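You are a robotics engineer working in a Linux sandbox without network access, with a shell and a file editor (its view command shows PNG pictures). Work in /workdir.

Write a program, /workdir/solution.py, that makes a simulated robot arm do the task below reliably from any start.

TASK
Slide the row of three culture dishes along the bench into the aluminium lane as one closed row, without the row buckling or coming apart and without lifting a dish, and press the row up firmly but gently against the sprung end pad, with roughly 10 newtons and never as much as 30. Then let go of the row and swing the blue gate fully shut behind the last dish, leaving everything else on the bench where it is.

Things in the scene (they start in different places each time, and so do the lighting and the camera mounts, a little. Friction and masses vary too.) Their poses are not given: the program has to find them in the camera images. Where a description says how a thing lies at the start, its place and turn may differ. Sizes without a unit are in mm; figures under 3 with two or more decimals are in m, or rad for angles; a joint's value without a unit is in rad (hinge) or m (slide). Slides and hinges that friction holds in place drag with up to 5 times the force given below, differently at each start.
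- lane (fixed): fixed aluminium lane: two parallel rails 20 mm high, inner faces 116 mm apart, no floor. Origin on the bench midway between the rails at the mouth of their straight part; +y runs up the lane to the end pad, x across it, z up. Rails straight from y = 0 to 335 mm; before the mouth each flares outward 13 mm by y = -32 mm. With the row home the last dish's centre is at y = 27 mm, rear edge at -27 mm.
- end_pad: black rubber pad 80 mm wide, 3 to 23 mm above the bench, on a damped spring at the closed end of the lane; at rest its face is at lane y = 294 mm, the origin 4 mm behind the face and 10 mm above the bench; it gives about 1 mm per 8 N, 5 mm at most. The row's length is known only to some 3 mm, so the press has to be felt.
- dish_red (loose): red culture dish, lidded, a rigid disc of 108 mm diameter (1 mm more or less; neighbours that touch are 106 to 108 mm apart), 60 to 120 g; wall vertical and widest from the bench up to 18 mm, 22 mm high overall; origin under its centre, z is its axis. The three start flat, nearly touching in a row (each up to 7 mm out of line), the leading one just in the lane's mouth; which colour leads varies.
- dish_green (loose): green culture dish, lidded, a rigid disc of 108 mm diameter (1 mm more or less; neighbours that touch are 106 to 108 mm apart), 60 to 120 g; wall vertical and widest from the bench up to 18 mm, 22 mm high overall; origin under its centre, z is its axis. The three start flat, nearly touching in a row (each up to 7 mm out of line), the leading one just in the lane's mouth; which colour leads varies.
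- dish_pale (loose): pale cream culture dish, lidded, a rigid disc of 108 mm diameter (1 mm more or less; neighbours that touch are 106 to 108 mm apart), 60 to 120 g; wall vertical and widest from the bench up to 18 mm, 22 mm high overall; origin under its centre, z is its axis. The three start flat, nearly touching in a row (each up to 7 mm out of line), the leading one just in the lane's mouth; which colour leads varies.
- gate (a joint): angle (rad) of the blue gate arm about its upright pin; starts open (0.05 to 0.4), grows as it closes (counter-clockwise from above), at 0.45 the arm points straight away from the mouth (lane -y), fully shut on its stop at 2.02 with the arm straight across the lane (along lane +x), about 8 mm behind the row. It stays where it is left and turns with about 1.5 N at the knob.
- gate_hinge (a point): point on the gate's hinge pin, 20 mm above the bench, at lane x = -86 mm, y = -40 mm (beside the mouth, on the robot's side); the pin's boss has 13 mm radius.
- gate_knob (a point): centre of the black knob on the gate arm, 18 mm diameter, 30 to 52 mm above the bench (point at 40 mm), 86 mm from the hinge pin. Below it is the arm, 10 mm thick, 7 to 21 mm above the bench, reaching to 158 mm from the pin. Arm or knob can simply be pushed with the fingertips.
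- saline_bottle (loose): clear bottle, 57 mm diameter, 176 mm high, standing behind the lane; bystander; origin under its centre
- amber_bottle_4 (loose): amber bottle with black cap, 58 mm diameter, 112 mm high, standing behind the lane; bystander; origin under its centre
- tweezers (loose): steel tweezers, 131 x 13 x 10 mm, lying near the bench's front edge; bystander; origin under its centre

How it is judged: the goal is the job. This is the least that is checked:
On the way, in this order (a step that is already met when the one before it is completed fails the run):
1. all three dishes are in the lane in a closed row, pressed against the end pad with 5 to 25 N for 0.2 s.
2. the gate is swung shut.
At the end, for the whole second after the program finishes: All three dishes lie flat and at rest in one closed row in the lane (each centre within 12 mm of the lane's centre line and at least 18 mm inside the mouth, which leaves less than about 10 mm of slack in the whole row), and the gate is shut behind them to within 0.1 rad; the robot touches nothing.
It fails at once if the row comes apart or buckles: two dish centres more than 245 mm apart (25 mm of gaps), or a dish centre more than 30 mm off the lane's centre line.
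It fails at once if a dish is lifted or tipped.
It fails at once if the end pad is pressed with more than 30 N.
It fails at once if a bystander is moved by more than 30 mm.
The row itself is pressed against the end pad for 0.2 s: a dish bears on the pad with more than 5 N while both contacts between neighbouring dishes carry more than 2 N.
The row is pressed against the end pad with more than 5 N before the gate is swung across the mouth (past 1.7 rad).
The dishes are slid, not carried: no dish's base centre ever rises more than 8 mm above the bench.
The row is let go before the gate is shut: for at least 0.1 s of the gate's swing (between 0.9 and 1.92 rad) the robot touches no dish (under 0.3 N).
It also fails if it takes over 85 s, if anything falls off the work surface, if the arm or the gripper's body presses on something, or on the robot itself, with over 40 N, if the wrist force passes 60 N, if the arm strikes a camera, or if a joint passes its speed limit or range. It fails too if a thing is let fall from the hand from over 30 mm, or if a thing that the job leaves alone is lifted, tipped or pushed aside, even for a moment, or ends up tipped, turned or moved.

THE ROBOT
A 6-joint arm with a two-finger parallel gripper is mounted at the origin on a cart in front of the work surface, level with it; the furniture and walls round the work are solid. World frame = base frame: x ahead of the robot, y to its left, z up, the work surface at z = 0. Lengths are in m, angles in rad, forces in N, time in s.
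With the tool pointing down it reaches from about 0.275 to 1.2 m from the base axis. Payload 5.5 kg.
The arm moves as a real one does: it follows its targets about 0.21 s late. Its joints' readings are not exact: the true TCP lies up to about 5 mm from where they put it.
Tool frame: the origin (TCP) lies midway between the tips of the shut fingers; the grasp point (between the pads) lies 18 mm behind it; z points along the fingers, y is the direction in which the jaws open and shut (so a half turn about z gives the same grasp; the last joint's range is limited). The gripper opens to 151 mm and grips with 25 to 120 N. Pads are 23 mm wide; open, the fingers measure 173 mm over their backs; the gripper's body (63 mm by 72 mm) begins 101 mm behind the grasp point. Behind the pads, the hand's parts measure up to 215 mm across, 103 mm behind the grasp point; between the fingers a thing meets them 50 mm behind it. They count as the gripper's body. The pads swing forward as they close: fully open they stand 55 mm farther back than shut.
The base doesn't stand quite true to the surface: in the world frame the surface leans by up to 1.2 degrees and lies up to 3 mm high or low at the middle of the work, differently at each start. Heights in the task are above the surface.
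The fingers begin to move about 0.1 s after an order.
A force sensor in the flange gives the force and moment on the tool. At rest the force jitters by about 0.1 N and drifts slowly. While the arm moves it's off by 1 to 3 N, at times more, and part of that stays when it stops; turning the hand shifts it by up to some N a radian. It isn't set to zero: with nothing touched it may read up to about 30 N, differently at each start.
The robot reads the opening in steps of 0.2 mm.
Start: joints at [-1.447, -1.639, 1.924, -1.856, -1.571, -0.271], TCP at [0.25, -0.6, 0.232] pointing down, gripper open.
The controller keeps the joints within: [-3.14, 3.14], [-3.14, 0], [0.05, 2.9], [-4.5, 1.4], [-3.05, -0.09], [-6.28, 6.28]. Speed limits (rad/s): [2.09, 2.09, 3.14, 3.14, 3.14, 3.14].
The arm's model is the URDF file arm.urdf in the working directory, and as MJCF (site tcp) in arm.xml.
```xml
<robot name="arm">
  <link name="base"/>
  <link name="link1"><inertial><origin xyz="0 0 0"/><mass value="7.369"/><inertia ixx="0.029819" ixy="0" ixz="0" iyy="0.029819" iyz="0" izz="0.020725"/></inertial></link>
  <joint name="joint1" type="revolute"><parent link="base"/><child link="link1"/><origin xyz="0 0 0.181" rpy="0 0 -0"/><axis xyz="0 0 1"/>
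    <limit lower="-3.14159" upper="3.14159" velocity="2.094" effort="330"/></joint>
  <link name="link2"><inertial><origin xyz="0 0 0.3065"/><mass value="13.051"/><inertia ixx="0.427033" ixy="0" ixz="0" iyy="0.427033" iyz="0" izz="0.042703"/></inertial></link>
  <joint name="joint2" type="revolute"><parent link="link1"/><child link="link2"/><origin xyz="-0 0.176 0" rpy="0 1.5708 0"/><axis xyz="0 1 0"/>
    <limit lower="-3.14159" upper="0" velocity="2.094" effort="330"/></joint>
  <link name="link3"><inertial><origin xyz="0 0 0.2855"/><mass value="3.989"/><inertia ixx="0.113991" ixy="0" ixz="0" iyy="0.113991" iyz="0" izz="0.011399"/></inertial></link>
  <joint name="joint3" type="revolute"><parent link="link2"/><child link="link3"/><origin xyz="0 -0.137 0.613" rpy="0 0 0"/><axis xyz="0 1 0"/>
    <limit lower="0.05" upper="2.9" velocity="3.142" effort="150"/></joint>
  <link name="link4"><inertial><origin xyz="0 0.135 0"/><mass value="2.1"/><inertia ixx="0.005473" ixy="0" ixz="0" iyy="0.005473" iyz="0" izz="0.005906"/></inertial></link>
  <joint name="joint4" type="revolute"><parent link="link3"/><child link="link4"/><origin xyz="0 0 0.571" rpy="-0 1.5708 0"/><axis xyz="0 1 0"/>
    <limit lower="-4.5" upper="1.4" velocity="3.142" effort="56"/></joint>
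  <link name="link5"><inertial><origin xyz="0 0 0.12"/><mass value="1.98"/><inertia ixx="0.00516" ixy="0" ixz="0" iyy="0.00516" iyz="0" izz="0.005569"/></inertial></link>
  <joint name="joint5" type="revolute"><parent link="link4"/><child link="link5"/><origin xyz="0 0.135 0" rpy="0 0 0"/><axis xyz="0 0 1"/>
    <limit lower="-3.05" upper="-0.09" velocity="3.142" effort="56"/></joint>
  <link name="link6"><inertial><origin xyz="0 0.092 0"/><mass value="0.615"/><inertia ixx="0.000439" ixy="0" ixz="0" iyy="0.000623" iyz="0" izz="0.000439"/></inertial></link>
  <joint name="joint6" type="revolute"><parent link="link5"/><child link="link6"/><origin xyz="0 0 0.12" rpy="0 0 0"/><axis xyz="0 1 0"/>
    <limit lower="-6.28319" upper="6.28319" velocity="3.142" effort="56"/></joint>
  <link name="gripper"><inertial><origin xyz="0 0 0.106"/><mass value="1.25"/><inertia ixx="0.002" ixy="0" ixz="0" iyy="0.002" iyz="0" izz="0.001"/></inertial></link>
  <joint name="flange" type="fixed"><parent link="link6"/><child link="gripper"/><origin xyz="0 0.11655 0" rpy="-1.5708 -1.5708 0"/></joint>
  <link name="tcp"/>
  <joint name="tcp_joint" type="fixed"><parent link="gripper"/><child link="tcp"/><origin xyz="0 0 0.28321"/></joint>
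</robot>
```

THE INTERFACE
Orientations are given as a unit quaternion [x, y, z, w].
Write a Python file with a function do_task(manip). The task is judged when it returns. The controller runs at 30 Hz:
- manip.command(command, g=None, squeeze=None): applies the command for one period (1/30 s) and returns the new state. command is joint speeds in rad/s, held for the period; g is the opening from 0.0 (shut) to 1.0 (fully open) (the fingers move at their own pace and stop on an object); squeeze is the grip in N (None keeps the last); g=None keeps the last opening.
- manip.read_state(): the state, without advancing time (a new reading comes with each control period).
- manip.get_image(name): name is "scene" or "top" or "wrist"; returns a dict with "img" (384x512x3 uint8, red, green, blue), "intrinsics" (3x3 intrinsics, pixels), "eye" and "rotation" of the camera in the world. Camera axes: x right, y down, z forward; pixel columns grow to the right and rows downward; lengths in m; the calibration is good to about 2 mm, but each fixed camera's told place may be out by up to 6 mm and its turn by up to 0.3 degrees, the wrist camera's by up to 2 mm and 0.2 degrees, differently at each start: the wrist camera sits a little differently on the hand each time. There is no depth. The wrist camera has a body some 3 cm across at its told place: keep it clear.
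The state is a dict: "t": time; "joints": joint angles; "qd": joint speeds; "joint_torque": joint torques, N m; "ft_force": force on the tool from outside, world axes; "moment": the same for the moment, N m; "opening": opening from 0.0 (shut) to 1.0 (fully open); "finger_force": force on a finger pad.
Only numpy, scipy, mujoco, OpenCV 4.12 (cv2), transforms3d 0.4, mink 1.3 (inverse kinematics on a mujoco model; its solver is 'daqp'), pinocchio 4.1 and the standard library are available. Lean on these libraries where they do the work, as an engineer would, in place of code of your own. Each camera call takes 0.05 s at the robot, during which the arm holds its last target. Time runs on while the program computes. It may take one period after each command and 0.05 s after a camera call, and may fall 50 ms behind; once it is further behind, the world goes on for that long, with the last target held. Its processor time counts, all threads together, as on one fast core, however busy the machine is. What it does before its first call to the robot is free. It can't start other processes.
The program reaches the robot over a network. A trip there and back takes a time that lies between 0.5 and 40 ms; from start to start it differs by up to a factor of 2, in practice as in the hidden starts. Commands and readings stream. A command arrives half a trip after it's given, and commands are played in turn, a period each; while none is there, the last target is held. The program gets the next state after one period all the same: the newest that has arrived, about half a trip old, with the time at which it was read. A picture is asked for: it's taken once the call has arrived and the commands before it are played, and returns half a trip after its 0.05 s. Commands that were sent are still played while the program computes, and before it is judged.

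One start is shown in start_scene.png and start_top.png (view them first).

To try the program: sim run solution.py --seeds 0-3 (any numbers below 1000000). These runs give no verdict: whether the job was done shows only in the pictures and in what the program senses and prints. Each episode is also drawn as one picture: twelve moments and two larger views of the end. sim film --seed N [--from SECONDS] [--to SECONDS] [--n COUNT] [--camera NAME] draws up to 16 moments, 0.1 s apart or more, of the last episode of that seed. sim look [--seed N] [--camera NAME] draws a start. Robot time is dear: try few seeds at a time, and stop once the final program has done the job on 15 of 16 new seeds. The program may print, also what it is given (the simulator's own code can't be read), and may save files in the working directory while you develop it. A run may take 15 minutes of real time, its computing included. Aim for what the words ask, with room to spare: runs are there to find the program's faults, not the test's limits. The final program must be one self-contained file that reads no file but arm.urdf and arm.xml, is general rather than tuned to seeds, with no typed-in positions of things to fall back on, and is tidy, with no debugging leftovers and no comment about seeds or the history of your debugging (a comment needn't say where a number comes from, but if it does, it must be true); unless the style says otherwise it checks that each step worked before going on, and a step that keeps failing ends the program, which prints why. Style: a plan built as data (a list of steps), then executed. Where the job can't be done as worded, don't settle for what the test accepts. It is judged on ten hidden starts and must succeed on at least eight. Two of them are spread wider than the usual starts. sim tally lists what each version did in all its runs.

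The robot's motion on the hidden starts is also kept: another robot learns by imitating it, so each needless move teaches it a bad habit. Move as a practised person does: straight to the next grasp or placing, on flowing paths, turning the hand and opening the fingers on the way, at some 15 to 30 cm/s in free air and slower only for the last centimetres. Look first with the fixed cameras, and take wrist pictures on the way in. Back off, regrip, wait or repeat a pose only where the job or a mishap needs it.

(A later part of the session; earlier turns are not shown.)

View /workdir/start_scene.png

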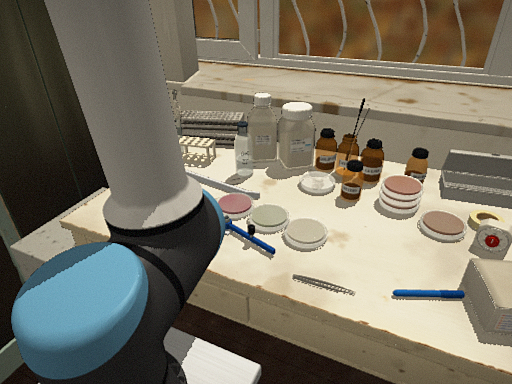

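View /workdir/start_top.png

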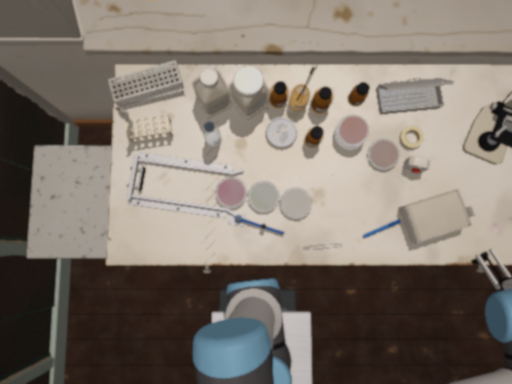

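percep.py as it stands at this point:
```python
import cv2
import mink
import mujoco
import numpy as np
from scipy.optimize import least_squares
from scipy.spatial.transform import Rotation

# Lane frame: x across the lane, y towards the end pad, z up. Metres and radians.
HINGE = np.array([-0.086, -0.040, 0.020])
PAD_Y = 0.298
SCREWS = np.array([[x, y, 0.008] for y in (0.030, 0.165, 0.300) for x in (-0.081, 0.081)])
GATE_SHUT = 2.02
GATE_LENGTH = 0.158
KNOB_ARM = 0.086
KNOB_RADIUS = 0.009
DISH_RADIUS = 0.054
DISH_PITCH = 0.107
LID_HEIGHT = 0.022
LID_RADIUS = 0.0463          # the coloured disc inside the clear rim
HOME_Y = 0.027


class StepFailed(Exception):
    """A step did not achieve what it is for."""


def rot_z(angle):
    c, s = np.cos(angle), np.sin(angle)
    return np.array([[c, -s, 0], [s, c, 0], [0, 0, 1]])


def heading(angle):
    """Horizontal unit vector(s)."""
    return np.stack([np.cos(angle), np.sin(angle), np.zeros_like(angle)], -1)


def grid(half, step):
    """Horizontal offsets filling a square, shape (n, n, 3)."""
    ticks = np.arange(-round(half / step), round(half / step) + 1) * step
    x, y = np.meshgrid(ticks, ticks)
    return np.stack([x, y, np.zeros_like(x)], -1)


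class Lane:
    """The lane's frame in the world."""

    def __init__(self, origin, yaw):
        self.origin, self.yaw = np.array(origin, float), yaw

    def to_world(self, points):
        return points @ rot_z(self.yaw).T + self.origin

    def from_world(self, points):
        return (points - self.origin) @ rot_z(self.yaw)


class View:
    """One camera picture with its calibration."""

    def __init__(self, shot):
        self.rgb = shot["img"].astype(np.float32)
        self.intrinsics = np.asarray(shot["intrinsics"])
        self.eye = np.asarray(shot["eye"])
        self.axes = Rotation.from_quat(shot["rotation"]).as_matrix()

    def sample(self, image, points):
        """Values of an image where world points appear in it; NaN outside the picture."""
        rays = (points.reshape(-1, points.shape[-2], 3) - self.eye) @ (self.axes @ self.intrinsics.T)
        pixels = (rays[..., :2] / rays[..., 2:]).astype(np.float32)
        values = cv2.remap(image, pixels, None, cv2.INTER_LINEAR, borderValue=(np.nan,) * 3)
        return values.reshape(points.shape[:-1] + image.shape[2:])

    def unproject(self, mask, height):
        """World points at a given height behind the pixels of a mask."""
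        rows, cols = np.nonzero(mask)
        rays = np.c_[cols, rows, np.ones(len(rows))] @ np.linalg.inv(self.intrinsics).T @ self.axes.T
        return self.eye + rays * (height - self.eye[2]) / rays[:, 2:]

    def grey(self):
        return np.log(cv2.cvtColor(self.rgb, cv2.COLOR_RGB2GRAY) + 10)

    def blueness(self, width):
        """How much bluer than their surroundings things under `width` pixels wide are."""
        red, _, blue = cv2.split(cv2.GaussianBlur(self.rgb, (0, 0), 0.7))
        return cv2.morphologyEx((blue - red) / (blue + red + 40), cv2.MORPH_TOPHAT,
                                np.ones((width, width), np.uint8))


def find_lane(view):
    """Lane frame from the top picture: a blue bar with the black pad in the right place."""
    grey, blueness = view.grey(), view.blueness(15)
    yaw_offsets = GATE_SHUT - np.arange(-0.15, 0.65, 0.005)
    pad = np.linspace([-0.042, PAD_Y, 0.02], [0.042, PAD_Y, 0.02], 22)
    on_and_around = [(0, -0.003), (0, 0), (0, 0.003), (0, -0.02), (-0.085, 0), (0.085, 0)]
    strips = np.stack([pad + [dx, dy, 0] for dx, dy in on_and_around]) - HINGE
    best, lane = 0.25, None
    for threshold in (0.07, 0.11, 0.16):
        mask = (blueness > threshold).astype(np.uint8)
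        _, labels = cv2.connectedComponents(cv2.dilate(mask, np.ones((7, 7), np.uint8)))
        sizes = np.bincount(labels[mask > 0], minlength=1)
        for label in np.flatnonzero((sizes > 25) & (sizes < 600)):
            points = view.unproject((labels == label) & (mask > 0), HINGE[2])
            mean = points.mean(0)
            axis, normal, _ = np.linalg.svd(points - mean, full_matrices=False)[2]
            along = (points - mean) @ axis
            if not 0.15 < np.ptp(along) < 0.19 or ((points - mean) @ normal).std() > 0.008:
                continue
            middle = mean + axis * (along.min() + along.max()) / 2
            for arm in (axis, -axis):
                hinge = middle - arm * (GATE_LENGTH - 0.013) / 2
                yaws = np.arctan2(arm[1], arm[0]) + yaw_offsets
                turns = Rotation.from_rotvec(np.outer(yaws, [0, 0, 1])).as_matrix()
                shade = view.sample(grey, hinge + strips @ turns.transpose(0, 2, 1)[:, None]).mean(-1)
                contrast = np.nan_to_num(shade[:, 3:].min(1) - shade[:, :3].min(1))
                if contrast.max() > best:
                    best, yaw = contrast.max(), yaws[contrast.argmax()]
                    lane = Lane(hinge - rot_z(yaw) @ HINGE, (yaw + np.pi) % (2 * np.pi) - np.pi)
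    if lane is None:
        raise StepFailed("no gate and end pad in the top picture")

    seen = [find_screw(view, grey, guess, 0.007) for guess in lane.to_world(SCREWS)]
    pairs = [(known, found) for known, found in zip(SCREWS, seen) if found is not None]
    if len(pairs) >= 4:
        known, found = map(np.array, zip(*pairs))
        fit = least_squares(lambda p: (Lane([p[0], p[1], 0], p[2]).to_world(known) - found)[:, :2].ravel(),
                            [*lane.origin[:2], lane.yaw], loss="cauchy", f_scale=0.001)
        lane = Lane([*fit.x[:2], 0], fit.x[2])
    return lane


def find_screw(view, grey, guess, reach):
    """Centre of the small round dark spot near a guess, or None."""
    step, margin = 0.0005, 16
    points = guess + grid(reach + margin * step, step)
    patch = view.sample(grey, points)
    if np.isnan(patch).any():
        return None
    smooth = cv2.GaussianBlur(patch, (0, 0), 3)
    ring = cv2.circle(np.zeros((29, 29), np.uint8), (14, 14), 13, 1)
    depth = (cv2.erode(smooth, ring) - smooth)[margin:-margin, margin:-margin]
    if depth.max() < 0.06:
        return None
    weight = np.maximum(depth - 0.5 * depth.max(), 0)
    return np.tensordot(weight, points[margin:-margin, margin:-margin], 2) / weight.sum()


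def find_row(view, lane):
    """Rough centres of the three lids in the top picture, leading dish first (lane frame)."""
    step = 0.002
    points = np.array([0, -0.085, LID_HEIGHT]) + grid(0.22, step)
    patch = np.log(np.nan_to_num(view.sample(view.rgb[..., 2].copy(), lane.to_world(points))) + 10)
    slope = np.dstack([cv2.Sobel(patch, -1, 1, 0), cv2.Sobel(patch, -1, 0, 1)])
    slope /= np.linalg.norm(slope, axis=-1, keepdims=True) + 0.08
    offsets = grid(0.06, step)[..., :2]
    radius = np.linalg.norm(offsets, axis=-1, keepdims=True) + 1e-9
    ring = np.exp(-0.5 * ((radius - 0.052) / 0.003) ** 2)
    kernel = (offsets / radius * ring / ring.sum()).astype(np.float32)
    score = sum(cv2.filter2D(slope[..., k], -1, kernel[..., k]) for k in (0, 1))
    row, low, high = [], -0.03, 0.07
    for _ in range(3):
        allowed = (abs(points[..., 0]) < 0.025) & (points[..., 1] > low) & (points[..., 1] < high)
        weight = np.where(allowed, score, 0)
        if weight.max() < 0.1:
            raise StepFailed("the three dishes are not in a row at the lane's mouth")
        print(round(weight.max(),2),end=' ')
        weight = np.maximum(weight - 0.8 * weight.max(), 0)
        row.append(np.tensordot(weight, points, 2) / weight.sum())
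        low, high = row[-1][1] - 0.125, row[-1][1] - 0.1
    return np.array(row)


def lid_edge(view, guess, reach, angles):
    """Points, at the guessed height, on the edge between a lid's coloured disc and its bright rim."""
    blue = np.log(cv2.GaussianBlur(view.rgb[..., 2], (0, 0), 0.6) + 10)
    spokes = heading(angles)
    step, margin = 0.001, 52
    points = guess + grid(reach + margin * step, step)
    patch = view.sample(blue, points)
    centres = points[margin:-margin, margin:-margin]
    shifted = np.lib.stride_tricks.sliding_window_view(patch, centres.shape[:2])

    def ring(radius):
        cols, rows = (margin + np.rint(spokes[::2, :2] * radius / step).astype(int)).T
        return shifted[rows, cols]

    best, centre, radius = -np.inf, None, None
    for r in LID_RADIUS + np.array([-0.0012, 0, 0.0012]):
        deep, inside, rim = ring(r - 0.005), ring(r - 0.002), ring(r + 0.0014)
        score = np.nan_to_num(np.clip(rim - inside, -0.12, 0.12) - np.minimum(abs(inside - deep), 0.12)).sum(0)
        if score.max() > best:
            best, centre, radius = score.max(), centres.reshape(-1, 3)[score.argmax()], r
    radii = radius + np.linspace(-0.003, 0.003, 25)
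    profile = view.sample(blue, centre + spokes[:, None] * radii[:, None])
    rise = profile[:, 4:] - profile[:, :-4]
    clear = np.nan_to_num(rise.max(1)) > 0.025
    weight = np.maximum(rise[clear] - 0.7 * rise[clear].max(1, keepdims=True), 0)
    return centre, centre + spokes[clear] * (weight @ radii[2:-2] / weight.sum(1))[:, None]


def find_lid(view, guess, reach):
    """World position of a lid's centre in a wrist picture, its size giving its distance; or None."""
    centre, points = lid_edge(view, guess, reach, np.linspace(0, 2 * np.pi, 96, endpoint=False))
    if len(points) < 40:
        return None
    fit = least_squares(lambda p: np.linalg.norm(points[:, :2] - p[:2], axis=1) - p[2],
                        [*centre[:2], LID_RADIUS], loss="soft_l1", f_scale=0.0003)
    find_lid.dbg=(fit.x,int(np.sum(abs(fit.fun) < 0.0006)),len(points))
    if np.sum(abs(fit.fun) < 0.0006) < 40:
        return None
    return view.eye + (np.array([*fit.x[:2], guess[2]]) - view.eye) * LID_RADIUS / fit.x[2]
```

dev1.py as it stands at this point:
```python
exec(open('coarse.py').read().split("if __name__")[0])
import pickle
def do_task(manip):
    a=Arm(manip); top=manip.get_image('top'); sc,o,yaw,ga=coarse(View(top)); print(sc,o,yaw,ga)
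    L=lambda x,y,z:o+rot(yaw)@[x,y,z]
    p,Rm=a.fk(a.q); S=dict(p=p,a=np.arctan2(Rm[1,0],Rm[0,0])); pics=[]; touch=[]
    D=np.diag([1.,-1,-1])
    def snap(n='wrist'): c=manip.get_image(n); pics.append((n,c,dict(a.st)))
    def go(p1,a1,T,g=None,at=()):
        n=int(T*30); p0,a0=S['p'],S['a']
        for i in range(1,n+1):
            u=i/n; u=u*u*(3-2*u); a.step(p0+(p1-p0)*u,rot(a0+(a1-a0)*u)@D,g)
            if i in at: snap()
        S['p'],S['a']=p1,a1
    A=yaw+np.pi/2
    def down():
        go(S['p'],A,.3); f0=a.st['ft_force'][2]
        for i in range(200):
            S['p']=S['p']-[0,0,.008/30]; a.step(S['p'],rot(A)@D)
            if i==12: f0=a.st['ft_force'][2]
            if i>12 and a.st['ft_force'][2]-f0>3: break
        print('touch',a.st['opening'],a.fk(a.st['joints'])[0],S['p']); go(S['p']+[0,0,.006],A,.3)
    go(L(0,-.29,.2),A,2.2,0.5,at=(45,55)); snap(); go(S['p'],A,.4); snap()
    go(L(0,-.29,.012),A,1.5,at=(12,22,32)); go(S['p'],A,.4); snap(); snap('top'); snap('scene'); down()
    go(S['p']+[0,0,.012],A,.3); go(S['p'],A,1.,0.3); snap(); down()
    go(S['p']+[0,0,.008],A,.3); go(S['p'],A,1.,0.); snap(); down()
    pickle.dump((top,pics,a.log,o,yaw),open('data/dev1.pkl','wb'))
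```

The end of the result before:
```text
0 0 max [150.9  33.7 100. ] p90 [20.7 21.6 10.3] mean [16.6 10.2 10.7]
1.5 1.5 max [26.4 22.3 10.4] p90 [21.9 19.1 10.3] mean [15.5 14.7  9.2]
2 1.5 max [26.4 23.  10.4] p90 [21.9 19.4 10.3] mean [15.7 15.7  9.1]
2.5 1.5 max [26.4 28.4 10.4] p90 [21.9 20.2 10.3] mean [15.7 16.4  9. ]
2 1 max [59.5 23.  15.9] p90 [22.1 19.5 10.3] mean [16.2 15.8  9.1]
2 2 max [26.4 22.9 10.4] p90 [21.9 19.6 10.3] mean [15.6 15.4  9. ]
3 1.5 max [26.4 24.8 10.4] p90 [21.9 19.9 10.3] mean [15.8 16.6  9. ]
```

```bash
cd /workdir; cat > steer.py <<'E'
import mujoco,numpy as np,sys
from multiprocessing import Pool
def run(args):
    seed,K,A,gap,slope,lim,Y,hard=args; r=np.random.default_rng(seed); mu=r.uniform(.15,.6); md=r.uniform(.05,.7)
    x=np.array([r.uniform(-3.5,3.5),r.choice([-1,1])*r.uniform(5,10),r.choice([-1,1])*r.uniform(5,10)])*1e-3; y=r.uniform(0,.03)-np.arange(3)*r.uniform(.1085,.112)
    if not hard: x[1:]=r.uniform(-.007,.007,2)+r.uniform(-.004,.004)*np.array([1,2])
    rails=''.join(f'<geom type="box" size=".003 .1675 .01" pos="{s*.061} .1675 .01"/><geom type="box" size=".003 .0173 .01" pos="{s*.0673} -.0149 .01" euler="0 0 {s*22.1}"/>' for s in(-1,1))
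    ds=''.join(f'<body pos="{x[i]} {y[i]} .009"><freejoint/><geom type="cylinder" size=".0535 .009" mass="{r.uniform(.06,.12)}"/></body>' for i in range(3))
    seat=.0115+np.sqrt(.0535**2-gap**2/4)
    fs=''.join(f'<geom type="box" size=".004 .0115 .022" pos="{s*(gap/2+.004)} {-seat} 0" mass="1" friction="{r.uniform(.5,1)}"/>' for s in(-1,1))
    m=mujoco.MjModel.from_xml_string(f'<mujoco><option integrator="implicitfast" timestep=".002" cone="elliptic" impratio="3"/><default><geom friction="{md}" solref=".006 1"/></default><worldbody><geom type="plane" size="1 1 1" priority="1" friction="{mu}"/>{rails}{ds}<body pos="0 0 .03"><joint type="slide" axis="1 0 0" damping="300"/><joint type="slide" axis="0 1 0" damping="300"/><joint axis="0 0 1" damping="300" armature="2"/>{fs}</body></worldbody></mujoco>')
    d=mujoco.MjData(m); bias=r.uniform(-.003,.003); hb=r.uniform(-.002,.002)
    c=np.array([x[2]+bias,y[2]-.006,0]); x2=x[1]+bias+r.normal()*.001; off=np.array([-bias+hb,0,0])
    yawf=lambda e:-np.clip(e/.03,-1,1)*Y
    c[2]=yawf(np.clip(K*x2,-lim,lim)-c[0])
    f=c+off; d.qpos[-3:]=f; hist=[f.copy()]*3; nxt=y[2]+.012; mx=np.zeros(3); y0=y[2]; at=None
    while c[1]<.0:
        if c[1]>y0+.002: pass
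        goal=np.clip(K*x2,-lim,lim)*np.clip((-.095-c[1])/.03,0,1) if c[1]>y0-.002 else c[0]
        s=np.clip((goal-c[0])/.008,-slope,slope); dy=.05/30/np.hypot(1,s)
        if c[1]>y0: x2+=A*(x2-c[0])*dy/.107
        c=c+[s*dy,dy,0]
        if c[1]>y0: c[2]*=1-dy/.04
        hist.append(c+off)
        for _ in range(17):
            f+=(hist[-3]-f)*.002/.14; d.qfrc_applied[-3:]=20000*(f-d.qpos[-3:]); mujoco.mj_step(m,d)
        P=d.qpos[:21].reshape(3,7)[:,:2]; mx=np.maximum(mx,abs(P[:,0]))
        if at is None and P[1,1]>-.04: at=abs(P[1,0])
        if c[1]>nxt and c[1]<-.1:
            nxt+=.022; m2=P[1,0]+bias+r.normal()*.0007; x2=m2+A*(m2-(P[2,0]+bias+c[0])/2)*(c[1]-P[2,1])/.107
        if c[1]>-.04: off[0]=hb
    return mx[1],mx[2],at or .1
for hard in (0,1):
  for a in ((0,0,.058,.5,.018,0),(2.2,1.5,.058,.5,.018,0),(2.2,1.5,.058,1,.02,0),(2.2,1.5,.066,1.5,.02,0),(2.2,1.5,.076,1.5,.02,0),(2.2,1.5,.058,2,.02,.5),(3,1.5,.058,2,.02,.5),(3,1.5,.066,2,.02,.4)):
    with Pool(4) as p: o=np.array(p.map(run,[(s,*a,hard) for s in range(80)]))*1e3
    print(hard,a,'max',o.max(0).round(1),'p90',np.percentile(o,90,axis=0).round(1),'mean',o.mean(0).round(1))
E
python steer.py
```

```text
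0 (0, 0, 0.058, 0.5, 0.018, 0) max [50.6 17.5 16.3] p90 [14.9 11.7 13.9] mean [9.8 6.6 7.2]
0 (2.2, 1.5, 0.058, 0.5, 0.018, 0) max [29.  23.1 16.5] p90 [15.7 18.6 14.6] mean [ 9.9 13.4  8.2]
0 (2.2, 1.5, 0.058, 1, 0.02, 0) max [33.1 49.2 23.6] p90 [16.5 20.4 16. ] mean [10.2 15.   8.7]
0 (2.2, 1.5, 0.066, 1.5, 0.02, 0) max [39.  22.2 16.3] p90 [16.7 20.1 14.9] mean [10.2 13.9  7.9]
0 (2.2, 1.5, 0.076, 1.5, 0.02, 0) max [18.5 22.  16.2] p90 [14.3 19.7 13.6] mean [ 8.5 13.1  7.1]
0 (2.2, 1.5, 0.058, 2, 0.02, 0.5) max [19.5 20.8 16.2] p90 [11.3 18.1  9.1] mean [ 6.9 11.6  4.6]
0 (3, 1.5, 0.058, 2, 0.02, 0.5) max [22.1 22.6 16.3] p90 [11.2 19.4  9.2] mean [ 7.9 13.9  4.8]
0 (3, 1.5, 0.066, 2, 0.02, 0.4) max [20.1 21.8 15.9] p90 [11.3 19.3  9.2] mean [ 7.5 13.8  4.8]
1 (0, 0, 0.058, 0.5, 0.018, 0) max [26.1 30.7 16.5] p90 [19.5 17.8 16.3] mean [14.7 10.  12.6]
1 (2.2, 1.5, 0.058, 0.5, 0.018, 0) max [38.2 50.5 25.7] p90 [21.9 19.4 16.4] mean [16.1 16.8 13.4]
1 (2.2, 1.5, 0.058, 1, 0.02, 0) max [77.9 34.  19.6] p90 [23.7 21.5 16.4] mean [17.  18.3 13. ]
1 (2.2, 1.5, 0.066, 1.5, 0.02, 0) max [30.4 24.4 16.5] p90 [23.4 21.7 16.3] mean [15.8 18.2 12.7]
1 (2.2, 1.5, 0.076, 1.5, 0.02, 0) max [60.5 24.4 16.6] p90 [22.2 21.4 16.3] mean [15.6 18.  12.1]
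1 (2.2, 1.5, 0.058, 2, 0.02, 0.5) max [23.  28.1 16. ] p90 [15.  20.7 13.9] mean [10.7 17.   7.6]
1 (3, 1.5, 0.058, 2, 0.02, 0.5) max [74.1 28.1 15.8] p90 [14.2 21.4 12.3] mean [11.4 18.5  6.9]
1 (3, 1.5, 0.066, 2, 0.02, 0.4) max [21.5 24.5 16. ] p90 [14.8 21.3 14.2] mean [10.8 18.3  7.6]
```

```bash
cd /workdir; python - <<'E'
s=open('steer.py').read()
s=s.replace('''<freejoint/><geom type="cylinder" size=".0535 .009" mass="{r.uniform(.06,.12)}"/></body>''','''<joint type="slide" axis="1 0 0"/><joint type="slide" axis="0 1 0"/><joint type="slide" axis="0 0 1"/><joint/><geom type="sphere" size=".0535" mass="{r.uniform(.06,.12)}"/>{feet}</body>''')
s=s.replace("    rails=","""    feet=''.join(f'<geom type="sphere" size=".009" mass="0" contype="2" conaffinity="2" pos="{.05*np.cos(a)} {.05*np.sin(a)} 0"/>' for a in np.arange(4)*np.pi/2+r.uniform(0,2))\n    rails=""").replace('priority="1"','priority="1" contype="2" conaffinity="2"').replace('pos="0 0 .03"','pos="0 0 .015"')
s=s.replace("d.qpos[:21].reshape(3,7)[:,:2]","d.xpos[1:4,:2]")
s=s.replace("(2.2,1.5,.058,1,.02,0),(2.2,1.5,.066,1.5,.02,0),","(1,1.5,.058,.5,.018,0),(1.5,1.5,.066,1,.018,0),(2.2,1.5,.066,1,.02,0),").replace("(3,1.5,.058,2,.02,.5),(3,1.5,.066,2,.02,.4)","(1.6,1.5,.058,2,.016,.5),(1.8,1.5,.066,2,.016,.4),(1.8,1.5,.066,1.5,.016,.25)")
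open('steer.py','w').write(s)
E
python steer.py
```

```text
0 (0, 0, 0.058, 0.5, 0.018, 0) max [27.5 13.1 16.2] p90 [10.  11.7  9.2] mean [7.1 6.4 5.3]
0 (2.2, 1.5, 0.058, 0.5, 0.018, 0) max [31.5 21.5 16.3] p90 [15.6 17.8 15.6] mean [10.1 13.4  8.6]
0 (1, 1.5, 0.058, 0.5, 0.018, 0) max [31.5 17.8 16.4] p90 [14.2 13.1 13.8] mean [8.6 9.1 7. ]
0 (1.5, 1.5, 0.066, 1, 0.018, 0) max [32.8 19.3 16.4] p90 [14.7 16.8 14.5] mean [ 9.  11.3  7.4]
0 (2.2, 1.5, 0.066, 1, 0.02, 0) max [33.5 23.3 16.5] p90 [16.  19.8 15.7] mean [ 9.8 14.2  8.2]
0 (2.2, 1.5, 0.076, 1.5, 0.02, 0) max [33.7 23.4 16.4] p90 [15.7 19.9 15.5] mean [ 9.4 13.9  7.7]
0 (2.2, 1.5, 0.058, 2, 0.02, 0.5) max [30.3 21.7 16.1] p90 [11.1 18.1 10.8] mean [ 7.3 12.2  5.2]
0 (1.6, 1.5, 0.058, 2, 0.016, 0.5) max [29.7 17.9 16.2] p90 [10.5 14.1 10. ] mean [ 7.  10.   5.2]
0 (1.8, 1.5, 0.066, 2, 0.016, 0.4) max [29.8 18.7 16.4] p90 [10.7 14.6 10.4] mean [ 7.1 10.6  5.3]
0 (1.8, 1.5, 0.066, 1.5, 0.016, 0.25) max [30.6 18.8 16.5] p90 [13.3 15.7 12. ] mean [ 7.8 11.1  6.2]
1 (0, 0, 0.058, 0.5, 0.018, 0) max [25.2 25.9 16.5] p90 [21.2 10.8 16.2] mean [13.3  8.5 11. ]
1 (2.2, 1.5, 0.058, 0.5, 0.018, 0) max [29.  22.5 16.5] p90 [25.2 19.2 16.4] mean [16.4 15.7 13. ]
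1 (1, 1.5, 0.058, 0.5, 0.018, 0) max [29.  20.6 16.5] p90 [25.2 18.2 16.3] mean [15.7 12.5 12.3]
1 (1.5, 1.5, 0.066, 1, 0.018, 0) max [29.2 21.4 16.5] p90 [25.4 18.7 16.3] mean [15.5 14.9 12.4]
1 (2.2, 1.5, 0.066, 1, 0.02, 0) max [29.9 24.5 16.5] p90 [26.  21.2 16.3] mean [16.  17.6 12.5]
1 (2.2, 1.5, 0.076, 1.5, 0.02, 0) max [30.  24.1 16.5] p90 [25.7 21.2 16.4] mean [15.1 17.6 11.9]
1 (2.2, 1.5, 0.058, 2, 0.02, 0.5) max [25.  23.8 16.4] p90 [20.5 20.5 16. ] mean [12.  16.8  8.3]
1 (1.6, 1.5, 0.058, 2, 0.016, 0.5) max [25.  19.5 16.5] p90 [20.4 16.6 16.1] mean [11.8 13.5  9.5]
1 (1.8, 1.5, 0.066, 2, 0.016, 0.4) max [25.7 20.2 16.4] p90 [21.1 16.9 16. ] mean [12.  14.   9.6]
1 (1.8, 1.5, 0.066, 1.5, 0.016, 0.25) max [26.4 20.5 16.5] p90 [22.4 16.9 16.3] mean [13.  14.3 11. ]
```

```bash
cd /workdir; python - <<'E'
s=open('steer.py').read()
s=s.replace("seed,K,A,gap,slope,lim,Y,hard=args","seed,K,ya,yb,gap,slope,lim,Y,hard=args; A=0")
s=s.replace("np.clip((-.095-c[1])/.03,0,1)","np.clip((yb-c[1]-.107)/(yb-ya),0,1)").replace("md=r.uniform(.05,.7)","md=MD")
s=s.replace("x[1:]=r.uniform(-.007,.007,2)+r.uniform(-.004,.004)*np.array([1,2])","x[1:]=r.uniform(-.007,.007,2)+r.uniform(-.003,.003)*np.array([1,2])")
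s=s[:s.index('for hard in')]+'''
for MD in (.1,.3,.7):
 for hard in (0,1):
  for a in ((0,-.05,-.02,.06,.5,.018,0),(0,-.05,-.02,.06,.1,.018,0),(0,-.05,-.02,.06,0,.018,0),(1,-.07,-.03,.06,.5,.018,0),(2,-.07,-.04,.06,.6,.016,0),(2,-.06,-.03,.06,2,.016,.4),(1,-.06,-.02,.06,2,.016,.5)):
    with Pool(4) as p: o=np.array(p.map(run,[(s,*a,hard) for s in range(48)]))*1e3
    print(MD,hard,a,'max',o.max(0).round(1),'p90',np.percentile(o,90,axis=0).round(1),'mean',o.mean(0).round(1))
'''
open('steer.py','w').write(s)
E
python steer.py
```

```text
0.1 0 (0, -0.05, -0.02, 0.06, 0.5, 0.018, 0) max [32.4 12.7 16.5] p90 [23.   9.4 16.1] mean [11.7  5.   8.8]
0.1 0 (0, -0.05, -0.02, 0.06, 0.1, 0.018, 0) max [31.8 12.7 16.5] p90 [22.9  9.4 16.3] mean [11.9  5.2  9.1]
0.1 0 (0, -0.05, -0.02, 0.06, 0, 0.018, 0) max [32.3 12.7 16.5] p90 [22.8 10.2 16.1] mean [11.9  5.9  9. ]
0.1 0 (1, -0.07, -0.03, 0.06, 0.5, 0.018, 0) max [33.6 16.7 16.5] p90 [21.5 10.8 16.1] mean [10.8  6.7  8.1]
0.1 0 (2, -0.07, -0.04, 0.06, 0.6, 0.016, 0) max [34.8 18.9 16.4] p90 [22.8 14.5 16.3] mean [10.5  9.   7.3]
0.1 0 (2, -0.06, -0.03, 0.06, 2, 0.016, 0.4) max [34.7 19.1 16.4] p90 [22.3 15.2 16. ] mean [8.7 9.7 5.1]
0.1 0 (1, -0.06, -0.02, 0.06, 2, 0.016, 0.5) max [33.  17.8 16.5] p90 [21.9 12.5 16.2] mean [9.2 7.  6.7]
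0.1 1 (0, -0.05, -0.02, 0.06, 0.5, 0.018, 0) max [33.3  9.9 16.5] p90 [23.1  9.7 16.4] mean [15.4  7.7 12.1]
0.1 1 (0, -0.05, -0.02, 0.06, 0.1, 0.018, 0) max [31.6 10.1 16.5] p90 [23.8  9.7 16.4] mean [14.8  8.  11.4]
0.1 1 (0, -0.05, -0.02, 0.06, 0, 0.018, 0) max [32.2 12.3 16.5] p90 [24.1 10.6 16.3] mean [14.6  9.  11.4]
0.1 1 (1, -0.07, -0.03, 0.06, 0.5, 0.018, 0) max [33.4 13.6 16.5] p90 [23.8 10.8 16.4] mean [14.4  8.8 11.2]
0.1 1 (2, -0.07, -0.04, 0.06, 0.6, 0.016, 0) max [34.1 18.4 16.5] p90 [23.6 15.7 16.3] mean [13.9 11.9 10.2]
0.1 1 (2, -0.06, -0.03, 0.06, 2, 0.016, 0.4) max [33.4 19.4 16.4] p90 [15.8 17.2 15.3] mean [10.3 13.8  6.9]
0.1 1 (1, -0.06, -0.02, 0.06, 2, 0.016, 0.5) max [31.5 18.3 16.5] p90 [19.2 11.5 16.2] mean [11.6  9.2  9.6]
0.3 0 (0, -0.05, -0.02, 0.06, 0.5, 0.018, 0) max [21.9 11.6 16.4] p90 [15.4  9.6 14.3] mean [8.9 5.1 7.2]
0.3 0 (0, -0.05, -0.02, 0.06, 0.1, 0.018, 0) max [21.7 11.6 16.5] p90 [15.9  9.6 14.7] mean [8.9 5.3 7.2]
0.3 0 (0, -0.05, -0.02, 0.06, 0, 0.018, 0) max [22.2 15.6 16.5] p90 [16.7 10.2 16. ] mean [8.7 5.9 7.1]
0.3 0 (1, -0.07, -0.03, 0.06, 0.5, 0.018, 0) max [27.4 16.3 16.5] p90 [18.2 11.1 15.9] mean [9.3 6.7 7.5]
0.3 0 (2, -0.07, -0.04, 0.06, 0.6, 0.016, 0) max [28.  18.9 16.4] p90 [19.1 14.5 16. ] mean [10.   9.2  7.1]
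0.3 0 (2, -0.06, -0.03, 0.06, 2, 0.016, 0.4) max [25.6 19.1 16.3] p90 [19.8 15.1 15.9] mean [8.7 9.9 5.4]
0.3 0 (1, -0.06, -0.02, 0.06, 2, 0.016, 0.5) max [25.1 16.9 16.5] p90 [20.  11.4 16.2] mean [8.1 6.9 6.1]
0.3 1 (0, -0.05, -0.02, 0.06, 0.5, 0.018, 0) max [25.6  9.9 16.4] p90 [18.6  9.7 16.2] mean [11.7  7.7 10. ]
0.3 1 (0, -0.05, -0.02, 0.06, 0.1, 0.018, 0) max [22.6 10.1 16.5] p90 [19.2  9.7 16.2] mean [11.7  8.   9.7]
0.3 1 (0, -0.05, -0.02, 0.06, 0, 0.018, 0) max [21.3 15.  16.4] p90 [18.1 11.5 16. ] mean [11.1  9.3  9.9]
0.3 1 (1, -0.07, -0.03, 0.06, 0.5, 0.018, 0) max [29.  14.1 16.5] p90 [22.  10.8 16.1] mean [12.7  8.8 10.1]
0.3 1 (2, -0.07, -0.04, 0.06, 0.6, 0.016, 0) max [30.5 17.9 16.4] p90 [22.  15.8 16.1] mean [13.5 12.   9.4]
0.3 1 (2, -0.06, -0.03, 0.06, 2, 0.016, 0.4) max [27.  19.4 16.4] p90 [15.8 17.3 13.3] mean [10.8 14.2  6.6]
0.3 1 (1, -0.06, -0.02, 0.06, 2, 0.016, 0.5) max [25.9 18.3 16.2] p90 [15.6 11.4 14.3] mean [10.3  9.2  8.3]
0.7 0 (0, -0.05, -0.02, 0.06, 0.5, 0.018, 0) max [19.3 21.8 15.7] p90 [13.8 12.8 13. ] mean [8.1 6.7 6.7]
0.7 0 (0, -0.05, -0.02, 0.06, 0.1, 0.018, 0) max [19.2 23.1 16.5] p90 [13.2 12.7 12.5] mean [8.1 7.  6.7]
0.7 0 (0, -0.05, -0.02, 0.06, 0, 0.018, 0) max [20.  30.2 16.2] p90 [12.9 15.3 12.2] mean [7.6 8.  6.3]
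0.7 0 (1, -0.07, -0.03, 0.06, 0.5, 0.018, 0) max [23.6 19.9 16.3] p90 [14.6 12.1 13.8] mean [8.7 7.  7.2]
0.7 0 (2, -0.07, -0.04, 0.06, 0.6, 0.016, 0) max [23.9 22.7 16.4] p90 [16.1 14.8 14.2] mean [10.   9.6  6.9]
0.7 0 (2, -0.06, -0.03, 0.06, 2, 0.016, 0.4) max [23.3 19.1 16.5] p90 [14.8 15.7 13.1] mean [ 8.9 10.2  5.9]
0.7 0 (1, -0.06, -0.02, 0.06, 2, 0.016, 0.5) max [22.4 16.7 16.2] p90 [14.3 11.6 14.3] mean [7.9 6.8 6.2]
0.7 1 (0, -0.05, -0.02, 0.06, 0.5, 0.018, 0) max [22.4 28.5 16.5] p90 [17.  17.9 15.9] mean [11.  10.7  9. ]
0.7 1 (0, -0.05, -0.02, 0.06, 0.1, 0.018, 0) max [20.8 28.8 16.3] p90 [17.3 18.7 16.1] mean [10.9 11.4  8.9]
0.7 1 (0, -0.05, -0.02, 0.06, 0, 0.018, 0) max [18.3 34.5 16.4] p90 [15.2 23.8 14.9] mean [10.2 13.9  9.2]
0.7 1 (1, -0.07, -0.03, 0.06, 0.5, 0.018, 0) max [27.1 27.1 16.5] p90 [20.6 17.5 16.2] mean [12.4 11.   9.7]
0.7 1 (2, -0.07, -0.04, 0.06, 0.6, 0.016, 0) max [28.1 28.3 16.4] p90 [21.  17.6 16.3] mean [13.7 13.8  9.4]
0.7 1 (2, -0.06, -0.03, 0.06, 2, 0.016, 0.4) max [24.6 19.4 16.4] p90 [17.3 17.3 15.1] mean [12.  14.3  7.9]
0.7 1 (1, -0.06, -0.02, 0.06, 2, 0.016, 0.5) max [23.7 18.3 16.3] p90 [16.5 12.7 15.3] mean [10.7  9.6  8.8]
```

```bash
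cd /workdir; python - <<'E'
s=open('percep.py').read()
body=s[s.index('class StepFailed'):s.index('def find_lid')]
body=body.replace("        print(round(weight.max(),2),end=' ')\n","")
body=body.replace("np.array([0, -0.085, LID_HEIGHT]) + grid","np.array([0, -0.085, LID_HEIGHT / 2]) + grid").replace("    return np.array(row)","    return np.array(row) + [0, 0, LID_HEIGHT / 2]")
body=body.replace("def find_lane(view)",'''# ---------------------------------------------------------------- perception

def find_lane(view)''')
head='''"""Slide a row of three culture dishes into the lane, press it home and shut the gate.

The half-open fingers cradle the back of the last dish, so that it cannot escape sideways.
The top camera gives the layout; wrist pictures taken on the move give the exact position, the
height of the bench and the state of the row. The end pad and the gate's stop are felt.
"""
from collections import deque
from typing import Callable, NamedTuple

import cv2
import mink
import mujoco
import numpy as np
from scipy.interpolate import BPoly
from scipy.optimize import least_squares
from scipy.spatial.transform import Rotation

# The work, in the lane frame: x across the lane, y towards the end pad, z up (m, rad, N).
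HINGE = np.array([-0.086, -0.040, 0.020])
SCREWS = np.array([[x, y, 0.008] for y in (0.030, 0.165, 0.300) for x in (-0.081, 0.081)])
PAD_Y = 0.298
PAD_STIFFNESS = 8000.0
HOME_Y = 0.027               # centre of the last dish with the row home
GATE_SHUT = 2.02
GATE_LENGTH = 0.158
KNOB_ARM = 0.086
KNOB_RADIUS = 0.009
DISH_RADIUS = 0.0535
LID_HEIGHT = 0.022
LID_RADIUS = 0.04625         # the coloured disc inside the clear rim

# The robot.
PERIOD = 1 / 30
LAG_PERIODS = 7
MAX_JOINT_SPEED = np.array([1.6, 1.6, 2.4, 2.4, 2.4, 2.4])
FULL_GAP = 0.151
PAD_WIDTH = 0.023
FINGER_LINK = 0.080

# How the job is done.
GAP = 0.066                                                         # between the fingers, throughout
SEAT = np.array([0, PAD_WIDTH / 2 + np.sqrt(DISH_RADIUS ** 2 - GAP ** 2 / 4), 0])  # TCP to cradled dish
TIP_SETBACK = FINGER_LINK - np.sqrt(FINGER_LINK ** 2 - GAP ** 2 / 4)  # fingertips behind the TCP
PUSH_HEIGHT = 0.008 - TIP_SETBACK                                   # TCP heights above the bench
KNOB_HEIGHT = 0.036 - TIP_SETBACK
RUN_UP = 0.008               # room left behind the last dish and the knob when coming down
PRESS_FORCE = 10.5
BUMP_FORCE = 16.0
ATTEMPTS = 3


'''
tail='''def fit_lid(view, guess, reach, angles, needed, sized):
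    """World position of a lid's centre, or None. If `sized`, its size also gives its distance."""
    centre, points = lid_edge(view, guess, reach, angles)
    if len(points) < needed:
        return None
    fit = least_squares(
        lambda p: np.linalg.norm(points[:, :2] - p[:2], axis=1) - (p[2] if sized else LID_RADIUS),
        [*centre[:2], LID_RADIUS][:2 + sized], loss="soft_l1", f_scale=0.0003)
    if np.sum(abs(fit.fun) < 0.0006) < needed:
        return None
    centre = np.array([*fit.x[:2], guess[2]])
    return view.eye + (centre - view.eye) * LID_RADIUS / fit.x[2] if sized else centre


def find_last_lid(view, guess, reach):
    return fit_lid(view, guess, reach, np.linspace(0, 2 * np.pi, 96, endpoint=False), 55, sized=True)


def find_middle_lid(view, guess, lane):
    """Only the rear arc of the middle dish is in the wrist picture."""
    rear_arc = lane.yaw - np.pi / 2 + np.linspace(-0.9, 0.9, 48)
    return fit_lid(view, guess, 0.008, rear_arc, 20, sized=False)


def find_gate_angle(view, lane, width):
    """Angle of the blue arm about the hinge."""
    angles = np.arange(-0.3, 2.4, 0.01)
    radii = np.linspace(0.03, 0.15, 40)[:, None]
    points = HINGE - [0, 0, 0.006] + heading(angles - GATE_SHUT)[:, None] * radii
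    score = np.nan_to_num(view.sample(view.blueness(width), lane.to_world(points))).mean(1)
    if score.max() - np.median(score) < 0.03:
        raise StepFailed("the gate arm is not to be seen")
    weight = np.maximum(score - 0.6 * score.max(), 0) * (abs(angles - angles[score.argmax()]) < 0.2)
    return weight @ angles / weight.sum()


# -------------------------------------------------------------------- motion

class Arm:
    """Streams targets for the TCP, with the tool pointing down; `yaw` is the camera's side."""

    def __init__(self, manip):
        self.manip = manip
        self.kinematics = mink.Configuration(mujoco.MjModel.from_xml_path("arm.xml"))
        self.task = mink.FrameTask("tcp", "site", position_cost=1.0, orientation_cost=1.0)
        self.state = manip.read_state()
        self.joints = np.array(self.state["joints"])
        self.position, self.yaw = self.pose(self.joints)
        self.forces = deque([self.state["ft_force"]], maxlen=15)
        self.trail = deque([self.position], maxlen=LAG_PERIODS + 1)

    def pose(self, joints):
        self.kinematics.update(joints)
        frame = self.kinematics.get_transform_frame_to_world("tcp", "site")
        axes = frame.rotation().as_matrix()
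        return frame.translation(), np.arctan2(axes[1, 0], axes[0, 0])

    def force(self, periods=1):
        """Force on the tool, as the median of the latest readings."""
        return np.median(list(self.forces)[-periods:], axis=0)

    def step(self, position, yaw):
        """Move the target for one period."""
        axes = mink.SO3.from_matrix(rot_z(yaw) @ np.diag([1.0, -1.0, -1.0]))
        self.task.set_target(mink.SE3.from_rotation_and_translation(axes, position))
        self.kinematics.update(self.joints)
        for _ in range(2):
            self.kinematics.integrate_inplace(mink.solve_ik(self.kinematics, [self.task], 1.0, "daqp", 1e-9), 1.0)
        speeds = (self.kinematics.q - self.joints) / PERIOD
        speeds /= max(1.0, np.max(abs(speeds) / MAX_JOINT_SPEED))
        self.joints = self.joints + speeds * PERIOD
        self.position, self.yaw = position, yaw
        self.state = self.manip.command(speeds, g=GAP / FULL_GAP)
        self.forces.append(self.state["ft_force"])
        self.trail.append(position)

    def guard(self, unloaded=None, limit=BUMP_FORCE):
        """On an unexpected force, take the target back to just short of where the hand is."""
        load = self.force() - (self.force(15) if unloaded is None else unloaded)
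        size = np.linalg.norm(load)
        if size > limit:
            position, yaw = self.pose(self.state["joints"])
            for _ in range(LAG_PERIODS):
                self.step(position + 0.003 * load / size, yaw)
            raise StepFailed(f"the hand met {size:.0f} N where nothing should be")


def travel(length, speed, speed_up, slow_down, end_speed=0.01):
    """Fractions of a path's length covered after each period."""
    done = now = 0.0
    while done < length:
        now = min(speed, now + speed_up * PERIOD, np.sqrt(end_speed ** 2 + 2 * slow_down * (length - done)))
        done = min(length, done + now * PERIOD)
        yield done / length


def curve(controls, *pace):
    """(fraction, point) after each period along a Bezier curve; `pace` as for `travel`."""
    spline, knots = BPoly(np.array(controls)[:, None], [0, 1]), np.linspace(0, 1, 200)
    lengths = np.r_[0, np.cumsum(np.linalg.norm(np.diff(spline(knots), axis=0), axis=1))]
    for fraction in travel(lengths[-1], *pace):
        yield fraction, spline(np.interp(fraction * lengths[-1], lengths, knots))


def ease(fraction):
    fraction = np.clip(fraction, 0, 1)
    return fraction * fraction * (3 - 2 * fraction)


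def turn_towards(yaw, goal):
    return (goal - yaw + np.pi) % (2 * np.pi) - np.pi


def up(height):
    return np.array([0, 0, height])


# --------------------------------------------------------------------- steps

class Job:
    """What is known about the work, and the steps that act on it."""

    def __init__(self, manip):
        self.manip = manip
        self.arm = Arm(manip)
        self.lane = self.gate_angle = None
        self.middle = self.last = None      # lid centres in the lane frame
        self.mount = None                   # TCP in the wrist camera's frame
        self.seats = []                     # the cradled dish relative to the TCP, as seen
        self.lane_fixed = False             # whether the wrist camera has seen the lane itself

    def look(self, camera="wrist"):
        return View(self.manip.get_image(camera))

    def forward(self):
        return heading(self.lane.yaw + np.pi / 2)

    def seat(self):
        """Where the camera sees a cradled dish; it differs from SEAT by the camera's mounting error."""
        if len(self.seats) < 3:
            return SEAT
        return SEAT + np.clip(np.median(self.seats, axis=0) - SEAT, -0.004, 0.004) * [1, 1, 0]

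    def survey(self):
        top = self.look("top")
        wrist = self.look()
        self.mount = (self.arm.position - wrist.eye) @ wrist.axes
        self.lane = find_lane(top)
        _, self.middle, self.last = find_row(top, self.lane)
        self.gate_angle = find_gate_angle(top, self.lane, 15)

    def approach(self):
        """Come down behind the last dish, shifting the layout to where the wrist camera sees it."""
        arm, lane = self.arm, self.lane
        landing = (self.last - SEAT) * [1, 1, 0] + [0, -RUN_UP, PUSH_HEIGHT]
        start, goal, yaw = arm.position, lane.to_world(landing), arm.yaw
        turn = turn_towards(yaw, lane.yaw + np.pi / 2 - 1.0) + 1.0
        via = (start + goal) / 2 * [1, 1, 0] + up(0.23)
        shift, look_heights, found = np.zeros(3), [0.135, 0.055], False
        for fraction, point in curve([start, via, goal + up(0.24), goal], 0.29, 0.7, 0.25, 0.02):
            shift += 0.2 * (lane.to_world(landing) - goal - shift)
            arm.step(point + shift, yaw + turn * ease(fraction / 0.85))
            arm.guard()
            if look_heights and fraction > 0.5 and point[2] < look_heights[0]:
                look_heights.pop(0)
                expected = lane.to_world(self.last)
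                lid = find_last_lid(self.look(), expected, 0.008 if found else 0.035)
                if lid is not None and abs(lid[2] - LID_HEIGHT) < 0.018:
                    lane.origin += lid - expected
                    found = True
                if not (found or look_heights):
                    raise StepFailed("the wrist camera does not find the last dish")

    def observe_row(self):
        """Update the dishes, the bench height and the lane from a wrist picture; True if the row is seen."""
        view, lane = self.look(), self.lane
        hand = view.eye + view.axes @ self.mount
        guess = (lane.from_world(hand) + self.seat()) * [1, 1, 0] + up(LID_HEIGHT)
        lid = find_last_lid(view, lane.to_world(guess), 0.012)
        if lid is None or abs(lane.from_world(lid)[2] - LID_HEIGHT) > 0.006:
            return False
        lane.origin[2] = lid[2] - LID_HEIGHT
        self.seats.append(lane.from_world(lid) - lane.from_world(hand))

        grey, expected = view.grey(), lane.to_world(SCREWS[:2])
        screws = [find_screw(view, grey, screw, 0.009) for screw in expected]
        if all(screw is not None for screw in screws):
            errors = np.array(screws) - expected
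            if np.linalg.norm(errors[0] - errors[1]) < 0.004:
                lane.origin += errors.mean(0)
                self.lane_fixed = True

        self.last = lane.from_world(lid)
        self.middle[1] = self.last[1] + 2 * DISH_RADIUS
        middle = find_middle_lid(view, lane.to_world(self.middle), lane)
        if middle is None:
            return False
        self.middle = lane.from_world(middle)
        return True

    def slide(self):
        """Push the row to just short of the pad, keeping the last dish in line behind the middle one."""
        arm, lane = self.arm, self.lane
        unloaded, contact_y, speed = arm.force(8), self.last[1], 0.015
        look_ys = [y for y in (contact_y + 0.02, contact_y + 0.05, -0.09, -0.03, 0.005) if y > contact_y]
        while True:
            x, y, z = lane.from_world(arm.position) + self.seat()
            left = HOME_Y - 0.006 - y
            if left <= 0:
                return
            # Slow at first touch, steady until the middle dish is between the rails, then brisk.
            limit = 0.03 if y < contact_y + 0.004 else 0.06 if y < -0.11 else 0.10
            speed = min(limit, speed + 0.2 * PERIOD, 0.006 + 2.5 * left)
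            line = np.clip(self.middle[0], -0.014, 0.014) * (1 - ease((y + 0.18) / 0.05))
            slope = np.clip((line - x) / 0.012, -0.5, 0.5) if y > contact_y - 0.003 else 0.0
            move = np.array([slope * speed, speed, 4 * (PUSH_HEIGHT - z)]) * PERIOD
            arm.step(arm.position + rot_z(lane.yaw) @ move, arm.yaw)
            arm.guard(unloaded, 12.0)
            if look_ys and y > look_ys[0]:
                look_ys.pop(0)
                if self.observe_row() and abs(self.middle[0]) > 0.028:
                    raise StepFailed("the row is buckling")

    def press(self):
        """Lean on the row until it has borne on the pad with PRESS_FORCE for a moment."""
        arm, forward = self.arm, self.forward()
        unloaded, held = arm.force(12), 0
        for _ in range(round(6 / PERIOD)):
            force = (unloaded - arm.force(2)) @ forward
            held = held + 1 if abs(force - PRESS_FORCE) < 2.5 else 0
            if held * PERIOD > 0.4:
                break
            under_way = (arm.position - arm.trail[0]) @ forward
            to_go = (PRESS_FORCE - force) / PAD_STIFFNESS - under_way
            arm.step(arm.position + forward * np.clip(0.25 * to_go, -0.0005, 0.005 * PERIOD), arm.yaw)
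            arm.guard(unloaded, 22.0)
        else:
            raise StepFailed("the end pad is not felt")
        if not (self.observe_row() or self.observe_row()):
            raise StepFailed("the row is not to be seen in the lane")
        if abs(self.last[1] - HOME_Y) > 0.008 or self.middle[1] - self.last[1] > 2 * DISH_RADIUS + 0.006:
            raise StepFailed("the row has stopped, but is not home and closed")
        self.lane.origin -= rot_z(self.lane.yaw) @ (self.seat() - SEAT)

    def knob_pose(self, angle):
        """TCP position and yaw with the knob between the fingers, against the trailing one."""
        along = angle - GATE_SHUT
        point = HINGE + KNOB_ARM * heading(along) + (GAP / 2 - KNOB_RADIUS) * heading(along + np.pi / 2)
        return self.lane.to_world(point * [1, 1, 0] + up(KNOB_HEIGHT)), self.lane.yaw + along + np.pi

    def reach_knob(self):
        """Let go of the row and arch over to straddle the knob."""
        arm = self.arm
        self.gate_angle -= RUN_UP / KNOB_ARM
        goal, goal_yaw = self.knob_pose(self.gate_angle)
        start, yaw = arm.position, arm.yaw
        back = start - 0.025 * heading(yaw)
        over = goal + up(0.07)
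        controls = [start, back, np.r_[back[:2], over[2]], over, goal]
        for fraction, point in curve(controls, 0.2, 0.5, 0.4, 0.02):
            arm.step(point, yaw + turn_towards(yaw, goal_yaw) * ease(fraction))
            if fraction > 0.2:
                arm.guard(limit=BUMP_FORCE + PRESS_FORCE / 2)

    def swing(self):
        """Take the knob round and feel for the stop."""
        arm, start = self.arm, self.gate_angle
        sweep = GATE_SHUT - 0.003 / KNOB_ARM - start
        for fraction in travel(sweep * KNOB_ARM, 0.13, 0.2, 0.15, 0.004):
            arm.step(*self.knob_pose(start + sweep * fraction))
            arm.guard()
        drag = np.inf
        for angle in np.arange(start + sweep, GATE_SHUT + 0.1, 0.004 * PERIOD / KNOB_ARM):
            arm.step(*self.knob_pose(angle))
            drag = min(drag, -arm.force(5) @ self.forward())
            if -arm.force() @ self.forward() > drag + 3.5:
                break

    def withdraw(self):
        """Lift clear of the knob and see that the gate is shut."""
        arm = self.arm
        start, yaw = arm.position, arm.yaw
        back = start - 0.012 * self.forward()
        for _, point in curve([start, back, back + up(0.07)], 0.2, 0.6, 0.6):
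            arm.step(point, yaw)
        self.gate_angle = find_gate_angle(self.look(), self.lane, 41)
        if self.gate_angle < GATE_SHUT - 0.06:
            raise StepFailed(f"the gate stands at {self.gate_angle:.2f} rad")


class Step(NamedTuple):
    name: str
    action: Callable         # raises StepFailed if it has not done its part
    retry_from: str


PLAN = [
    Step("survey", Job.survey, retry_from="survey"),
    Step("approach", Job.approach, retry_from="approach"),
    Step("slide", Job.slide, retry_from="slide"),
    Step("press", Job.press, retry_from="press"),
    Step("reach knob", Job.reach_knob, retry_from="reach knob"),
    Step("swing", Job.swing, retry_from="swing"),
    Step("withdraw", Job.withdraw, retry_from="reach knob"),
]


def do_task(manip):
    cv2.setNumThreads(1)
    job = Job(manip)
    names = [step.name for step in PLAN]
    failures = dict.fromkeys(names, 0)
    index = 0
    while index < len(PLAN):
        step = PLAN[index]
        try:
            step.action(job)
            index += 1
        except StepFailed as reason:
            failures[step.name] += 1
            print(f"Step '{step.name}' failed: {reason}.")
            if failures[step.name] == ATTEMPTS:
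                print("Giving up.")
                return
            index = names.index(step.retry_from)
    print("The row is pressed home and the gate is shut.")
'''
open('solution.py','w').write(head+body+tail)
E
cat > mkdev.sh <<'E'
cat solution.py devtail.py > dev.py
E
cat > devtail.py <<'E'

import pickle
_do=do_task
LOG=dict(steps=[],pics=[],marks=[])
_st=Arm.step
def _step(s,p,y):
    _st(s,p,y); LOG['steps'].append(np.r_[s.state['t'],p,y,s.state['joints'],s.state['ft_force'],s.state['opening']])
Arm.step=_step
def _look(s,camera='wrist'):
    c=s.manip.get_image(camera); LOG['pics'].append((camera,c,s.arm.state['t'])); return View(c)
Job.look=_look
mm=lambda v:np.round(np.array(v)*1e3,1).tolist()
_ob=Job.observe_row
def _obs(s):
    r=_ob(s); LOG['marks'].append(f"    obs {r} last {mm(s.last[:2])} mid {mm(s.middle[:2])} seat {mm(s.seats[-1]-SEAT-up(LID_HEIGHT-PUSH_HEIGHT)) if s.seats else 0} o {mm(s.lane.origin)} {s.lane_fixed}"); return r
Job.observe_row=_obs
def _wrap(st):
    def f(j):
        try: st.action(j)
        finally:
            LOG[st.name]=len(LOG['steps']); LOG['yaw']=j.lane.yaw; LOG['o']=j.lane.origin.copy()
            LOG['marks'].append(f"{st.name} t={j.arm.state['t']:.2f} o {mm(j.lane.origin)} gate {j.gate_angle:.3f} tcp {mm(j.lane.from_world(j.arm.position))}"+(f" mid {mm(j.middle[:2])} last {mm(j.last[:2])} yaw {j.lane.yaw:.3f}" if st.name=='survey' else ''))
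    return st._replace(action=f)
PLAN=[_wrap(s) for s in PLAN]
def do_task(manip):
    try: _do(manip)
    finally:
        h=int(abs(LOG['pics'][0][1]['eye'][0]*1e7))%100000
        print(h); print('\n'.join(LOG['marks'])); pickle.dump(LOG,open(f'data/r_{h}.pkl','wb'))
E
cat > t3.py <<'E'
from solution import *
import pickle
top,pics,log,o,yaw=pickle.load(open('data/dev1.pkl','rb'))
v=View(top);lane=find_lane(v);row=find_row(v,lane);print(find_gate_angle(v,lane,15))
for n,c,s in pics:
    if n=='wrist': print(find_last_lid(View(c),lane.to_world(row[2]),.035))
# finger clearance over knob / hinge pin on the way to the knob
for ga in (0.0,.05,.2,.4,.45):
    j=Job.__new__(Job); j.lane=Lane([0,0,0],0); j.gate_angle=ga; P=[]
    class A:
        position=np.array([0,HOME_Y-SEAT[1],PUSH_HEIGHT]); yaw=np.pi/2
        def step(s,p,y): P.append((p,y))
        def guard(s,**k): pass
    j.arm=A(); j.reach_knob()
    for name,c,r,h in (('knob',HINGE+KNOB_ARM*heading(ga-GATE_SHUT),.009,.052),('pin',HINGE,.013,.04)):
        d=[]; f=P[0][0].copy()
        for p,y in P+P[-1:]*10:
            f+=(p-f)*.22
            for sg in(-1,1):
              for a,b,z in ((.033,.043,0),(.033,.052,.015),(.033,.064,.033),(.033,.075,.048)):
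                q=(c-f)@rot_z(y); e=np.hypot(max(abs(q[0])-.0125,0),max(a-sg*q[1],sg*q[1]-b,0))-r
                d.append(np.hypot(max(e,0),max(f[2]+TIP_SETBACK+z-h,0)))
        print(ga,name,round(min(d)*1e3,1),len(P)/30,max(p[2] for p,y in P))
E
python t3.py
```

```text
0.2366886779552785
None
None
[ 0.53494038 -0.11161589  0.01847497]
[ 0.53499927 -0.11169396  0.01831745]
[ 0.53499449 -0.11170391  0.01901402]
[ 0.53506716 -0.11157819  0.02037504]
[ 0.53521495 -0.11151236  0.02196988]
[ 0.53555856 -0.11160455  0.02269684]
[ 0.5356285  -0.11151942  0.02325375]
[ 0.53558029 -0.11155438  0.02300578]
0.0 knob 4.9 1.4 0.07417109515458369
0.0 pin 9.1 1.4 0.07417109515458369
0.05 knob 4.6 1.4 0.07416503449438107
0.05 pin 9.1 1.4 0.07416503449438107
0.2 knob 4.3 1.3666666666666667 0.07415054725753384
0.2 pin 9.1 1.3666666666666667 0.07415054725753384
0.4 knob 4.2 1.3 0.07411448214693393
0.4 pin 9.1 1.3 0.07411448214693393
0.45 knob 3.9 1.3 0.07416451629058665
0.45 pin 9.1 1.3 0.07416451629058665
```

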